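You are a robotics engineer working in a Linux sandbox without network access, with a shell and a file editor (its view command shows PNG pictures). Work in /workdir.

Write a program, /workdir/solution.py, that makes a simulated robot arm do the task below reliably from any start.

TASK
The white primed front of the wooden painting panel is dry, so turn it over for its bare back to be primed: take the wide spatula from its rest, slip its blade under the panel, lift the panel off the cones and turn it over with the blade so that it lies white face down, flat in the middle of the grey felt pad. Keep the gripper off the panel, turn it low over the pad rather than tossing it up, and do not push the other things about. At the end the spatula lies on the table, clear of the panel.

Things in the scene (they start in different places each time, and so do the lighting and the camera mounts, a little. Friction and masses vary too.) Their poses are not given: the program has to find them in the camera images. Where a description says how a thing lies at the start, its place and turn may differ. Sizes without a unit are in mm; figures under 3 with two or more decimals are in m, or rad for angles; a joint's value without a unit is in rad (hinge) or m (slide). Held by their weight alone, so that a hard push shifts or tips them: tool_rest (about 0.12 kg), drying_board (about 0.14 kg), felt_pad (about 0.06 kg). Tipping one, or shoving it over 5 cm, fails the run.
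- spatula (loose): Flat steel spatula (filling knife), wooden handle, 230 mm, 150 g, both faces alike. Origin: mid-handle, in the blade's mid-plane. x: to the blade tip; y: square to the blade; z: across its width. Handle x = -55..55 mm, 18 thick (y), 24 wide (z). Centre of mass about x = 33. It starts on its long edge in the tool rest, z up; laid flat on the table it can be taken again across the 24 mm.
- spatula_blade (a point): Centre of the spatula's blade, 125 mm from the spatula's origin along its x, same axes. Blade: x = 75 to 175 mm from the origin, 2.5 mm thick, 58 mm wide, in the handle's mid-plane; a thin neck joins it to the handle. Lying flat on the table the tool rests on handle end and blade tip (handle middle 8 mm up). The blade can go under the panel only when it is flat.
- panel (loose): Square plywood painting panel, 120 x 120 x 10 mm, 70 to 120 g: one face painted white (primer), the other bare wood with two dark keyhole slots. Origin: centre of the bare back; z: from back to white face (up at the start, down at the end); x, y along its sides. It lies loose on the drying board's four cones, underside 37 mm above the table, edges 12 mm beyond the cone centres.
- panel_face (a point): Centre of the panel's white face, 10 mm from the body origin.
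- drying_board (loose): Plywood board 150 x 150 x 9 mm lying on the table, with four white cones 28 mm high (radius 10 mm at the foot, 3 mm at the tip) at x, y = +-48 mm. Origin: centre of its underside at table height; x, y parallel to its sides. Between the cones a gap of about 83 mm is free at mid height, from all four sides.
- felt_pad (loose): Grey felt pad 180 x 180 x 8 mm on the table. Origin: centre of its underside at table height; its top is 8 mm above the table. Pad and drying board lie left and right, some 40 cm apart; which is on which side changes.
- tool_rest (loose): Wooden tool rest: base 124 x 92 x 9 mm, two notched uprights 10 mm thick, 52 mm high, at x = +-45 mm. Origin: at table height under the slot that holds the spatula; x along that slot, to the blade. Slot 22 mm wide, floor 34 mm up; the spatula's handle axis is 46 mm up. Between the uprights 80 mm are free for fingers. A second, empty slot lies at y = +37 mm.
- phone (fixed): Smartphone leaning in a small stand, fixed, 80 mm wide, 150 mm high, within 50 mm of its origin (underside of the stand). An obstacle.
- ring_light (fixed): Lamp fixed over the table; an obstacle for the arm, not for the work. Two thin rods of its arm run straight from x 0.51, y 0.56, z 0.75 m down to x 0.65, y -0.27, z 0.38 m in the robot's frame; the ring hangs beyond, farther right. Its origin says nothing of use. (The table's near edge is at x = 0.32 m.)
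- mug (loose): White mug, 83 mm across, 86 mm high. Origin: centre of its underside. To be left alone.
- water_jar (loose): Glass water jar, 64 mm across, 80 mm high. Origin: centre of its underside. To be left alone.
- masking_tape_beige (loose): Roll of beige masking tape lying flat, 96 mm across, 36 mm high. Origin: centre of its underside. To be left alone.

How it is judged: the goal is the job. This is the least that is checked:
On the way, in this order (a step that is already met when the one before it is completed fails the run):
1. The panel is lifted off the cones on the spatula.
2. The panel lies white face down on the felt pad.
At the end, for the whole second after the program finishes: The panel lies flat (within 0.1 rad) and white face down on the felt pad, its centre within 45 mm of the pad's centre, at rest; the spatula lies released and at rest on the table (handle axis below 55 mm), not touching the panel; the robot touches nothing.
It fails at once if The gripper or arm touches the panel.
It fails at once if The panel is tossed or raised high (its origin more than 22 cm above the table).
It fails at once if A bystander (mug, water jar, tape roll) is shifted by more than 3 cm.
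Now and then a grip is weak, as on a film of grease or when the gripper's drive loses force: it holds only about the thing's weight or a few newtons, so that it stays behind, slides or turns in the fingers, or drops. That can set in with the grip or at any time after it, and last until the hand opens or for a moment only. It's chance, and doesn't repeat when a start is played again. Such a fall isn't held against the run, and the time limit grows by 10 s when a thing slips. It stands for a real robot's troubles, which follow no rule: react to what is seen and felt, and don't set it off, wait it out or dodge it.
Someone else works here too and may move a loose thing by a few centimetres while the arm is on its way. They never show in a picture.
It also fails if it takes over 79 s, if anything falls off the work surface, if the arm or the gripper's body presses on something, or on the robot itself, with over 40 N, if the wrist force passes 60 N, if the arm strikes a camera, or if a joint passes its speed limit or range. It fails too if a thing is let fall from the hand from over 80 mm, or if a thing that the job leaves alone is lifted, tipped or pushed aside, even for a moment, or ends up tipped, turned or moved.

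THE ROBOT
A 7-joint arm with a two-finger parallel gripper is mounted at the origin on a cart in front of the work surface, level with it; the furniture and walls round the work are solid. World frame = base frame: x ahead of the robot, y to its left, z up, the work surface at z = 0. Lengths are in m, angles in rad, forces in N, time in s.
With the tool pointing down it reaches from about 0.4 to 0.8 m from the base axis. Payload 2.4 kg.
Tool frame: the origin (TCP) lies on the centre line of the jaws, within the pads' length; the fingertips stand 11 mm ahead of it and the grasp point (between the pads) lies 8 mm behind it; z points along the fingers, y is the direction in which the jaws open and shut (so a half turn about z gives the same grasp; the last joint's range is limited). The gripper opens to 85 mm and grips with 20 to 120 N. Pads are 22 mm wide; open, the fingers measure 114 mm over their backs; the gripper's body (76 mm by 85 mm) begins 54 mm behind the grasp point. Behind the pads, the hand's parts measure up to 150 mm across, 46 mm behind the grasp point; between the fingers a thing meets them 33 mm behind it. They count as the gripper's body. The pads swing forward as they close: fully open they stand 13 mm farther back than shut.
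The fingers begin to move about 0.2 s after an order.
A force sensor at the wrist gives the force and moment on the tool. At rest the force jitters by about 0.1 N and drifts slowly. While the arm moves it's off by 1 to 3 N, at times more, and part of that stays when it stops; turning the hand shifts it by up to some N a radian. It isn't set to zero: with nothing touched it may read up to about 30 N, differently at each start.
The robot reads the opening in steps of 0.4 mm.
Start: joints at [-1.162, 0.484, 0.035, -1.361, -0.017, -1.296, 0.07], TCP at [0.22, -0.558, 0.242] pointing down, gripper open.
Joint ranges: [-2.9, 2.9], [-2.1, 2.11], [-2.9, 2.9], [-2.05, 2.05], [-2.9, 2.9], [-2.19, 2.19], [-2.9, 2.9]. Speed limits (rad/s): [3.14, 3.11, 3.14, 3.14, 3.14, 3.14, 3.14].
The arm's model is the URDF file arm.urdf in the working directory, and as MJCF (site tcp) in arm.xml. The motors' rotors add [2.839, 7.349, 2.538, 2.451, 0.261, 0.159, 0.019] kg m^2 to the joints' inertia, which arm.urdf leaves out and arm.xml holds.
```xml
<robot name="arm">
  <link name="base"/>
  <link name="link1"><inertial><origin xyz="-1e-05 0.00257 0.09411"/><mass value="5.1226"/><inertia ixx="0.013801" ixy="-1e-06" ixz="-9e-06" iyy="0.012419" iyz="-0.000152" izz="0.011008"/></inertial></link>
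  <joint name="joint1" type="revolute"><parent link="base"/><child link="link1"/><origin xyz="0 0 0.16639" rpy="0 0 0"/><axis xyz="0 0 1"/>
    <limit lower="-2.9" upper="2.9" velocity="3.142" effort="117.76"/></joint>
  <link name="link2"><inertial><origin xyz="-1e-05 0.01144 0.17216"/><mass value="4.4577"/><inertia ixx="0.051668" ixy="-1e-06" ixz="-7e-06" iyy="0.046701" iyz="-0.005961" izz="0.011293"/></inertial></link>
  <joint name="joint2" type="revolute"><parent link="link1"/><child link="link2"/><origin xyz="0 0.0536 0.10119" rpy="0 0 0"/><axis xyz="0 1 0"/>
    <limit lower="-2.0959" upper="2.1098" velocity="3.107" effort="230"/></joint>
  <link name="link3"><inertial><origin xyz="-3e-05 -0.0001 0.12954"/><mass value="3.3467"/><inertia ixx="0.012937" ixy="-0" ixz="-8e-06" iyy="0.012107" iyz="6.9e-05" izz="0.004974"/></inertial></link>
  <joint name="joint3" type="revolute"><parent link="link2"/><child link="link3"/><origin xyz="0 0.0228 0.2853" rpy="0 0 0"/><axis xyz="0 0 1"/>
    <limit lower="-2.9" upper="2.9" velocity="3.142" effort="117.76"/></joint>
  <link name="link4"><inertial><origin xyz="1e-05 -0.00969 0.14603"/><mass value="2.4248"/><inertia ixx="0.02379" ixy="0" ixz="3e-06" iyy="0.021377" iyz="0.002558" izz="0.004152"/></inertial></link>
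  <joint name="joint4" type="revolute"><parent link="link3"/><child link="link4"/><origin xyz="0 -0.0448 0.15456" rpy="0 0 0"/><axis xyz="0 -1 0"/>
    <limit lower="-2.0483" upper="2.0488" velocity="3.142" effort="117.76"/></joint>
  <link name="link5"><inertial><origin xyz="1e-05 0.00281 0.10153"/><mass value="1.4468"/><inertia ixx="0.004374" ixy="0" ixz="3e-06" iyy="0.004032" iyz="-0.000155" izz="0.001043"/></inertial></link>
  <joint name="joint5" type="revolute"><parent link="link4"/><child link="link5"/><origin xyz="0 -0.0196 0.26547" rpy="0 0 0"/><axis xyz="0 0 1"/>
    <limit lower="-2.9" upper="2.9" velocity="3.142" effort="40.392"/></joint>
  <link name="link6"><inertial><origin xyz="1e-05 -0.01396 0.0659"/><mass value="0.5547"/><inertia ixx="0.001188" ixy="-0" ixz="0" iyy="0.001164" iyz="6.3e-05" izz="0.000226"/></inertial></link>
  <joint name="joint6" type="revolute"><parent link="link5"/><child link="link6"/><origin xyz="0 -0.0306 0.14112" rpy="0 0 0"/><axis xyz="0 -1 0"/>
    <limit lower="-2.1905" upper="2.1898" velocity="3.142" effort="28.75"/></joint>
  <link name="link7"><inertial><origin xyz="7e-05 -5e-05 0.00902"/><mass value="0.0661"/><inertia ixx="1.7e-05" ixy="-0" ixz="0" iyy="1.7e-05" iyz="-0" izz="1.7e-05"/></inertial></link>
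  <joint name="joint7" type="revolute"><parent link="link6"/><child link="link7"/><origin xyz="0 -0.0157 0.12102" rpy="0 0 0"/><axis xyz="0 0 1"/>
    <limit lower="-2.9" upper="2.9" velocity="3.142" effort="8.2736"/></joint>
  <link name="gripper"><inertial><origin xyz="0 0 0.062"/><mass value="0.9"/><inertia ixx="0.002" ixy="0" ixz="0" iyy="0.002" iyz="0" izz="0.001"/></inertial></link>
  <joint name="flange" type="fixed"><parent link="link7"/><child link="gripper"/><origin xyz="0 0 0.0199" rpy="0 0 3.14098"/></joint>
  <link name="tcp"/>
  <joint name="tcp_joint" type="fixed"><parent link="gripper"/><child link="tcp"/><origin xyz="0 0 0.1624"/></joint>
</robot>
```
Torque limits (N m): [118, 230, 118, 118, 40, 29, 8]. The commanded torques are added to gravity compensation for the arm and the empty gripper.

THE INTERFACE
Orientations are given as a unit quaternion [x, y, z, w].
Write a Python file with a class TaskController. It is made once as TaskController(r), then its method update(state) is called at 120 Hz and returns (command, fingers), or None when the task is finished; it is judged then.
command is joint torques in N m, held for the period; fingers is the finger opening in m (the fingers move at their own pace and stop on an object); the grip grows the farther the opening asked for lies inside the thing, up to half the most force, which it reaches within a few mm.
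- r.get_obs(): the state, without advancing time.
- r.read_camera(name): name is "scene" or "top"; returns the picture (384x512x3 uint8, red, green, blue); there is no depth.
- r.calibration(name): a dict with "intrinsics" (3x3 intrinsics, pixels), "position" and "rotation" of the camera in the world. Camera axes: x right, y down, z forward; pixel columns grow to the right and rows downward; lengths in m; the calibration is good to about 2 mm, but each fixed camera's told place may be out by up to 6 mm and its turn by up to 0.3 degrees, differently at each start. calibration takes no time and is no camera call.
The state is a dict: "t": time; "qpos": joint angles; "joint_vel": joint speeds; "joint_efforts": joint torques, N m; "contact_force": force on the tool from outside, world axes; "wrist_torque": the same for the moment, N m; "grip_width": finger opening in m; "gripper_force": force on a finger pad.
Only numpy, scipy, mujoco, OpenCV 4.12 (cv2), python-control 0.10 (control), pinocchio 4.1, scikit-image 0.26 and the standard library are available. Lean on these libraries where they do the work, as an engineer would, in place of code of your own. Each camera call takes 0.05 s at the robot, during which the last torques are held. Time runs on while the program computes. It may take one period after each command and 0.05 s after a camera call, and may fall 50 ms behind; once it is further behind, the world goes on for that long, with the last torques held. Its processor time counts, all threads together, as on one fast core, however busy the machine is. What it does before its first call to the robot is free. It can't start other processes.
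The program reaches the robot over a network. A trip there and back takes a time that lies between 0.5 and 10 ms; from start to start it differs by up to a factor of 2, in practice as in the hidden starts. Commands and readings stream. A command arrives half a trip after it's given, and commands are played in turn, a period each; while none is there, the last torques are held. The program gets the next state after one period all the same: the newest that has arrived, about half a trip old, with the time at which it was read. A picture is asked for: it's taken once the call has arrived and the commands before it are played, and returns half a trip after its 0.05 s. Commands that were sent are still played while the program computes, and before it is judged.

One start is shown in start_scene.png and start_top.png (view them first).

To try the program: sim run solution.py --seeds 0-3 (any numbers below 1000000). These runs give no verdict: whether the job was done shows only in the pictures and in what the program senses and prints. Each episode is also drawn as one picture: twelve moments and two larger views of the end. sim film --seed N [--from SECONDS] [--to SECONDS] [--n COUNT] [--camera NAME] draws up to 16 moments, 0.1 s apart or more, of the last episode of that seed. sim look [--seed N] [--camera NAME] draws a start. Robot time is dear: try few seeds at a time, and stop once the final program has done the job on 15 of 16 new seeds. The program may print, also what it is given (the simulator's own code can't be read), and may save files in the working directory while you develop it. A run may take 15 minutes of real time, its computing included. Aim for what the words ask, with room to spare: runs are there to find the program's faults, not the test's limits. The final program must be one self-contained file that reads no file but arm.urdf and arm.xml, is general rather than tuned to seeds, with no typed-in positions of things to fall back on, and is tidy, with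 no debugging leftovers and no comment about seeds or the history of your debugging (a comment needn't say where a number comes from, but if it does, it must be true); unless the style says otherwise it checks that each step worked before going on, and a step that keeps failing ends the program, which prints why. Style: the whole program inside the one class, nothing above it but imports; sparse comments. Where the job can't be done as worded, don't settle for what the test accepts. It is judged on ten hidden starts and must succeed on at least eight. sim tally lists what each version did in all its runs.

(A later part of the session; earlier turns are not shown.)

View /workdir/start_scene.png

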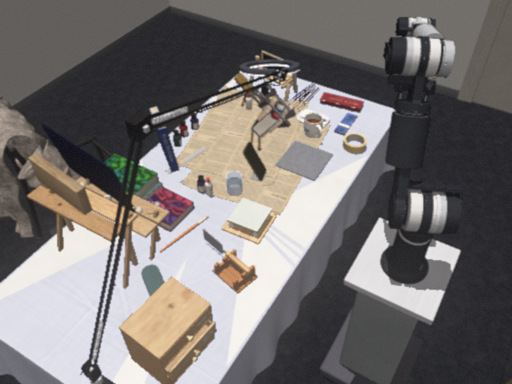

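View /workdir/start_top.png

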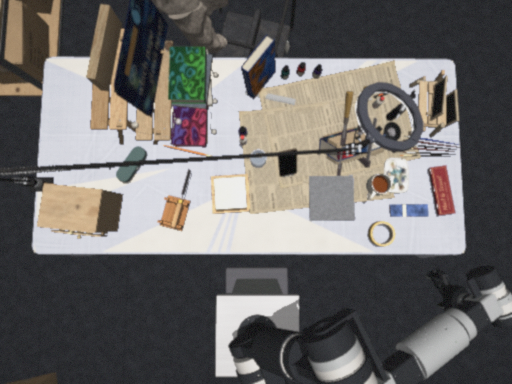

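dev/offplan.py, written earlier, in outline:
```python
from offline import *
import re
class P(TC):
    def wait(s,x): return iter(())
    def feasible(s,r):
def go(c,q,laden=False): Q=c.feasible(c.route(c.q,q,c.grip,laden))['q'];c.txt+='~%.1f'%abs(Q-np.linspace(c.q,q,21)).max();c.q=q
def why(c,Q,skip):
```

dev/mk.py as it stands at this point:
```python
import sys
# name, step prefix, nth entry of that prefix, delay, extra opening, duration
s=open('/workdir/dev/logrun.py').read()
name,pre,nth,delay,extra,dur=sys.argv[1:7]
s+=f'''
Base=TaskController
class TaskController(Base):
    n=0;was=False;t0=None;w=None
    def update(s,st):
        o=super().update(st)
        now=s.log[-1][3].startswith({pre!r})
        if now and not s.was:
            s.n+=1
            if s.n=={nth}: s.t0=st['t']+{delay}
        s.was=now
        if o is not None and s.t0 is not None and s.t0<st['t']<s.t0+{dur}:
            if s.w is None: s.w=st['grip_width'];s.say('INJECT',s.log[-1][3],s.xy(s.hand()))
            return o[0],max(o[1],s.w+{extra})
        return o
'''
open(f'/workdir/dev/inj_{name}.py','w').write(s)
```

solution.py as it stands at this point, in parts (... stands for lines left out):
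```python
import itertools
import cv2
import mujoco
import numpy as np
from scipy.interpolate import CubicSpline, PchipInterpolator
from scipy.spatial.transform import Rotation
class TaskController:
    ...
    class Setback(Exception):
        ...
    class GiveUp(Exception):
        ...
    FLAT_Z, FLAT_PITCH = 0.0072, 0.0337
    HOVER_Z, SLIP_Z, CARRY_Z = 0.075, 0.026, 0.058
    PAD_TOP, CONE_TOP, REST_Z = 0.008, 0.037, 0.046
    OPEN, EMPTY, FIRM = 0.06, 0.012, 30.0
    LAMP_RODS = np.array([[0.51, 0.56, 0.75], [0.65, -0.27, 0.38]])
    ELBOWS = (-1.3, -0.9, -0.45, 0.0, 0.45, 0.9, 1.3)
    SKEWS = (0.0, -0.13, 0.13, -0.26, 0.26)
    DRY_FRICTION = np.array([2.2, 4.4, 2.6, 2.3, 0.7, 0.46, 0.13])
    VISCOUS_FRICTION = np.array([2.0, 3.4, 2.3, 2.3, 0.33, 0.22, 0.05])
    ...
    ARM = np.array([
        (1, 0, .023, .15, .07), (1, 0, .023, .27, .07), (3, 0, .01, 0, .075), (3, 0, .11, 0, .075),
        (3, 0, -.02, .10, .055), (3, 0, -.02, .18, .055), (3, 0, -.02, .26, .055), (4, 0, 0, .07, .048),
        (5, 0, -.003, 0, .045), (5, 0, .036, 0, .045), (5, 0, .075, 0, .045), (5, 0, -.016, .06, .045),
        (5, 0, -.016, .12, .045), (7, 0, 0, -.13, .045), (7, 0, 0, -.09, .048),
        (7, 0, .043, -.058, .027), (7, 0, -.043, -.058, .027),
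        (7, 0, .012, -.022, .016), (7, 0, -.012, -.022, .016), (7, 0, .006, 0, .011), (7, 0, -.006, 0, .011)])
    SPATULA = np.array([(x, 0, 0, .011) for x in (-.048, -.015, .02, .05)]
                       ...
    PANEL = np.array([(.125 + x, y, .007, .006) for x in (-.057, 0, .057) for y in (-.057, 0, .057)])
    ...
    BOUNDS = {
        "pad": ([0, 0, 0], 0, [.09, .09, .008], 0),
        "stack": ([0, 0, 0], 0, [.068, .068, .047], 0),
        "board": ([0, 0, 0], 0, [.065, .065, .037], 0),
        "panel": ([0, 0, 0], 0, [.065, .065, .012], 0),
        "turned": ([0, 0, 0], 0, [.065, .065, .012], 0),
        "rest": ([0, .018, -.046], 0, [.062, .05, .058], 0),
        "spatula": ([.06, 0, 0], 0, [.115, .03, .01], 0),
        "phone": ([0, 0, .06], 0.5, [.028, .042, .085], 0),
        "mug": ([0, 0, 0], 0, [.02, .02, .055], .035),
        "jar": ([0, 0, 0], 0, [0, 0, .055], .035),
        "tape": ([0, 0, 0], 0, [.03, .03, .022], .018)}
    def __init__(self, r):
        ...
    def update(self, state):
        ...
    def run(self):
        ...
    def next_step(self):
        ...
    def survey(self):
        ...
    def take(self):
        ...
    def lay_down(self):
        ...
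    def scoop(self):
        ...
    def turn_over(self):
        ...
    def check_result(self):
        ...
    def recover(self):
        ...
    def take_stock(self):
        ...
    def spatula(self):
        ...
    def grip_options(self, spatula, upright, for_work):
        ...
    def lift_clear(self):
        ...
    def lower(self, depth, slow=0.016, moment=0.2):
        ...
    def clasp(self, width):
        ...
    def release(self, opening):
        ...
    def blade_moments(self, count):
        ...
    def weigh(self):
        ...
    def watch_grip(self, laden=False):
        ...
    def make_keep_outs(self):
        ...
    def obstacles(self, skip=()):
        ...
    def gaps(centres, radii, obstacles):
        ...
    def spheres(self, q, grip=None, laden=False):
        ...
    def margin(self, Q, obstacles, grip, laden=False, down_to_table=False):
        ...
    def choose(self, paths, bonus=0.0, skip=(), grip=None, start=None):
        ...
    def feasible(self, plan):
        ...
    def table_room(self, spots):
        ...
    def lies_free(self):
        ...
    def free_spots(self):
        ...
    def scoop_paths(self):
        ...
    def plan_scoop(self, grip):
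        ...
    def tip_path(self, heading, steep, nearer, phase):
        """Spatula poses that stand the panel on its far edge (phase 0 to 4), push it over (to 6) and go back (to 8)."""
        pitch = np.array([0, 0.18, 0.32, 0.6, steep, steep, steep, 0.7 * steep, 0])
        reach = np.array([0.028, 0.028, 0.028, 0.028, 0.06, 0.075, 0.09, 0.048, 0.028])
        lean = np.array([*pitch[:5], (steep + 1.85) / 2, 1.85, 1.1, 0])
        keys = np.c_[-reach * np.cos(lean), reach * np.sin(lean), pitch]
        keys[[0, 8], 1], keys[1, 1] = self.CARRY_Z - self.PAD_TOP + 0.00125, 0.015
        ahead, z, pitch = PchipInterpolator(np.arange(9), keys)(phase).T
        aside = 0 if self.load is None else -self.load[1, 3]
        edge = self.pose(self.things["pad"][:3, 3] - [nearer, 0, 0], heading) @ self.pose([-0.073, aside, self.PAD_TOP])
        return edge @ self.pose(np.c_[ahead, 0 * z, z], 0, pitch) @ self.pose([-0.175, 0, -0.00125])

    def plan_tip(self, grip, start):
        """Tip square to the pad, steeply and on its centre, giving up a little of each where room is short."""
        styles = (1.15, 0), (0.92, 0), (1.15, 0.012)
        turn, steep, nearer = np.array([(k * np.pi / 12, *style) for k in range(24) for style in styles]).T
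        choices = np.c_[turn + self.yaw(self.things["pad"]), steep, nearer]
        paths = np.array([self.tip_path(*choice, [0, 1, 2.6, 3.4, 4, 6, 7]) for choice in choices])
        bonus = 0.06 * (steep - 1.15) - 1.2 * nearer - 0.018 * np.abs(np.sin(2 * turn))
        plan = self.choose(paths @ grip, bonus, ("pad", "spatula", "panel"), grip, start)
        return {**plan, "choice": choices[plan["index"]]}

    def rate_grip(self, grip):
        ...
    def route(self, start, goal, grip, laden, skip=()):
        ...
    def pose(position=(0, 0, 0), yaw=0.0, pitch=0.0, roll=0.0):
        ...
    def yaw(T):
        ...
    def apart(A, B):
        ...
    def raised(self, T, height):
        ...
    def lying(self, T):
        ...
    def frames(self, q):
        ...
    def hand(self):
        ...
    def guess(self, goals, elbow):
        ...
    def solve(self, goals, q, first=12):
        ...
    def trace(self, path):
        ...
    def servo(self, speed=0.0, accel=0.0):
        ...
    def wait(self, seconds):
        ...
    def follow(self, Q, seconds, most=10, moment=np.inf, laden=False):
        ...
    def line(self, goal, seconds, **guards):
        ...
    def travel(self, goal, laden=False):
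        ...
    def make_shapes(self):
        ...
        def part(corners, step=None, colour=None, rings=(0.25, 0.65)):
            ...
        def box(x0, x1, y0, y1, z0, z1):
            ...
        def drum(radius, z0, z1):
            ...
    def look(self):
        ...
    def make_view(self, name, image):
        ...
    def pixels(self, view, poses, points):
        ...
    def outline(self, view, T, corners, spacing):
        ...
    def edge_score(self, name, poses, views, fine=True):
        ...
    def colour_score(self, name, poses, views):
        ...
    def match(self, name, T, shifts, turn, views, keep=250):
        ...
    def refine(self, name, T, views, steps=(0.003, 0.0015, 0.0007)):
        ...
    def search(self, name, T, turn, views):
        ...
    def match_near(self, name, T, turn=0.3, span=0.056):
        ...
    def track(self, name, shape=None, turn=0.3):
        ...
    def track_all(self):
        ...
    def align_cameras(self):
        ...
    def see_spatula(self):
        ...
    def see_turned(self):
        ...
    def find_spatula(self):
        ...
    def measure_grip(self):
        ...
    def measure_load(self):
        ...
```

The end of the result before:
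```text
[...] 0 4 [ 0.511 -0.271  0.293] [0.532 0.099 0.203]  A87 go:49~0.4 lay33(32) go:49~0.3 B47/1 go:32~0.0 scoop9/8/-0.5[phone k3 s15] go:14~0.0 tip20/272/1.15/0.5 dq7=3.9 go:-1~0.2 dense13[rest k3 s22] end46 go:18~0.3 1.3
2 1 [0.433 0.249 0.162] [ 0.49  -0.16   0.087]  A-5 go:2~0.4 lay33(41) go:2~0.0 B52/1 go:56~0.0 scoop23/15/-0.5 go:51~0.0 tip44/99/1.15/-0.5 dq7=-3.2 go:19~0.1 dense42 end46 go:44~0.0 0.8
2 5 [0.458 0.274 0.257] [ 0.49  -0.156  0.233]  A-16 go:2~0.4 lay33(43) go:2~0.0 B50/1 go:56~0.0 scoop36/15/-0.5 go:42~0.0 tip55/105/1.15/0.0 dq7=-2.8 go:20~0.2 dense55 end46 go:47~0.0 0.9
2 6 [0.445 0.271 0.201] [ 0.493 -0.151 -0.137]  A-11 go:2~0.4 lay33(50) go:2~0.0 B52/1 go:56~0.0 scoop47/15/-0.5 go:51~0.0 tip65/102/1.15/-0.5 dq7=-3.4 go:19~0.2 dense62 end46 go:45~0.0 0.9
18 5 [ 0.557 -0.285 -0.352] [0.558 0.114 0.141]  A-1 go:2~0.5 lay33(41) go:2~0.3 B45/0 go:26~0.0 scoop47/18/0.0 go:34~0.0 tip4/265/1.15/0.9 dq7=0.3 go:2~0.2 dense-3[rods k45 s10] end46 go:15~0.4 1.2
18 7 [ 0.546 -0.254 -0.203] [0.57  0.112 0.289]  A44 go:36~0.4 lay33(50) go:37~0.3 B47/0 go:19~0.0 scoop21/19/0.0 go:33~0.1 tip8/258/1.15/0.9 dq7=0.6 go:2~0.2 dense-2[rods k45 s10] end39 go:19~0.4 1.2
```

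```bash
cd /workdir; python - <<'E'
s=open('solution.py').read()
for a,b in(("0.09, 0.048, 0.028])","0.09, 0.04, 0.028])"),("1.85, 1.1, 0])","1.85, 0.95, 0])"),("[0, 1, 2.6, 3.4, 4, 6, 7]","[0, 1, 2.6, 3.3, 4, 6, 7.4]")):
    assert a in s;s=s.replace(a,b)
open('solution.py','w').write(s)
E
cd dev; python - <<'E'
from offplan import *
import offplan
def go(c,q,laden=False):
    r=c.route(c.q,q,c.grip,laden);Q=r['q']
    if r['room']<.012:
        ce,ra=c.spheres(Q,c.grip,laden);print(r['room'],[round(float(c.gaps(ce,ra,[o]).min()),3) for o in c.obstacles()],Q[:,5].max(),Q[:,3].min(),c.margin(Q,c.obstacles(),c.grip,laden))
    c.q=q
offplan.go=go
for i in(6,18):
    c=P(R(D[i]));list(c.survey());plan(c);print(c.txt)
E
python mk.py G lay_down/travel 1 1.0 0.008 0.6; python mk.py H turn_over/follow 2 0.6 0.008 0.6;  python mk.py I scoop/weigh 2 0.15 0.004 0.6; cd ..
for p in "G 12" "H 13" "I 20"; do set -- $p; sim run dev/inj_$1.py --seeds $2; done
```

```text
0.0034190320968627928 [0.024, 0.012, 0.002, 0.108, 0.116, 0.124, 0.039, 0.044, 0.032, 0.056, 0.232, 0.089, 0.216] -1.0965065207168894 -1.5739208065110941 [0.003 0.01  0.024 0.042 0.061 0.062 0.052 0.043 0.037 0.031 0.027 0.024 0.024 0.026 0.03  0.034 0.037 0.041 0.047 0.054 0.063]
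 A87 lay33(17) B50/1 scoop47/15/-0.9 tip24/98/1.15/0.5 dq7=-2.2 dense24 end41
0.0030093957781791685 [0.054, 0.06, 0.088, 0.237, 0.04, 0.11, 0.046, 0.01, 0.111, 0.002, 0.215, 0.054, 0.2] -0.8645798404715744 -1.9471185149329349 [0.024 0.02  0.02  0.02  0.02  0.02  0.02  0.02  0.02  0.02  0.02  0.02  0.02  0.02  0.02  0.02  0.02  0.019 0.017 0.015 0.003]
 A22 lay33(46) B46/0 scoop35/16/0.0 tip15/260/1.15/1.3 dq7=0.6 dense10[mug k12 s15] end38
seed 12: ran (50.68 s, 2.16 s of it while the program computed)
  peaks (forces smoothed over 0.04 s; joint_speed as a share of its limit): {'wrist_N': 14.62, 'joint_speed': 0.62}
  printed:
    log 705695797
    10.4 INJECT lay_down/travel/follow [472.  206.7  86.3  -9.7   0.9]
    lay_down: the spatula has dropped
    11.5 RECOVER
    16.1 recovered {'spatula': array([447.2,  52.1,   7.2, -19.4,   1.9]), 'stack': array([428.3, 244. ,   0. ,  16.4,  -0. ])} False
    30.7 weight 0.111
    35.8 load [123.    3.    1.3 -88.6   0. ] 0.58
    Done: the panel lies bare side up, 21 mm from the pad's centre.
    49.0 landed ahead -21 aside -0 head 269 steep 1.150 mingrip 59
seed 12 drawn, picture: /workdir/pics/film_46_12.png
1 run
seed 13: ran (48.74 s, 2.13 s of it while the program computed)
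  peaks (forces smoothed over 0.04 s; joint_speed as a share of its limit): {'wrist_N': 18.63, 'joint_speed': 0.63}; upsets: ['felt_pad was moved 32 mm at 2.0 s']
  printed:
    log 835734258
    9.5 MOVED pad [ 435.3 -257.6    0.     2.4   -0. ] [ 417.6 -284.1    0.     2.    -0. ]
    29.3 weight 0.100
    34.5 load [126.8   5.8   1.3 -89.5   0. ] 0.62
    41.1 INJECT turn_over/follow [ 440.8 -162.1  211.5 -103.    60.6]
    turn_over: the spatula has dropped
    42.2 RECOVER
    46.8 recovered {'spatula': array([ 505.2,  -23.9,    7.2, -122.4,    1.9]), 'turned': array([ 416.8, -284.6,    8. ,  -13.4,   -0. ])} False
    Done: the panel lies bare side up, 2 mm from the pad's centre.
    47.0 landed ahead 2 aside -0 head 257 steep 1.150 mingrip 0
seed 13 drawn, picture: /workdir/pics/film_47_13.png
1 run
seed 20: stopped at 79.00 s: out of time (79.0 s, 3.76 s of it while the program computed)
  peaks (forces smoothed over 0.04 s; joint_speed as a share of its limit): {'wrist_N': 56.26, 'joint_speed': 0.62}; upsets: ['felt_pad was moved 26 mm at 2.9 s']
  printed:
    log 995777047
    9.3 MOVED pad [491.  244.1   0.   11.6  -0. ] [470.7 261.3   0.   11.   -0. ]
    27.1 INJECT scoop/weigh/weigh/wait [ 459.4 -100.7   48.3  -91.    -1.9]
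    27.1 weight 0.090
    scoop: the grip has gone weak
    27.5 RECOVER
    recover: the spatula has dropped
    28.2 RECOVER
    32.5 recovered {'spatula': array([458.6, -70.6,   7.2, -96.7,   1.9]), 'stack': array([ 457.7, -195.9,    0. ,   -1. ,   -0. ])} False
    35.2 track spatula [457.6 -74.6   7.2 -95.8   1.9] moved 4.0 0.44
    scoop: lost sight of the stack
    53.0 RECOVER
    56.2 recovered {'stack': array([ 457.7, -195.9,    0. ,   -1. ,   -0. ]), 'spatula': array([462.3,  67.1,   7.2, -91. ,   1.9])} False
    scoop: lost sight of the stack
    62.9 RECOVER
    66.2 recovered {'stack': array([ 457.7, -195.9,    0. ,   -1. ,   -0. ]), 'spatula': array([462.3,  67.1,   7.2, -91. ,   1.9])} False
    scoop: lost sight of the stack
    72.6 RECOVER
    75.9 recovered {'stack': array([ 457.7, -195.9,    0. ,   -1. ,   -0. ]), 'spatula': array([462.3,  67.1,   7.2, -91. ,   1.9])} False
seed 20 drawn, picture: /workdir/pics/film_48_20.png
1 run
```

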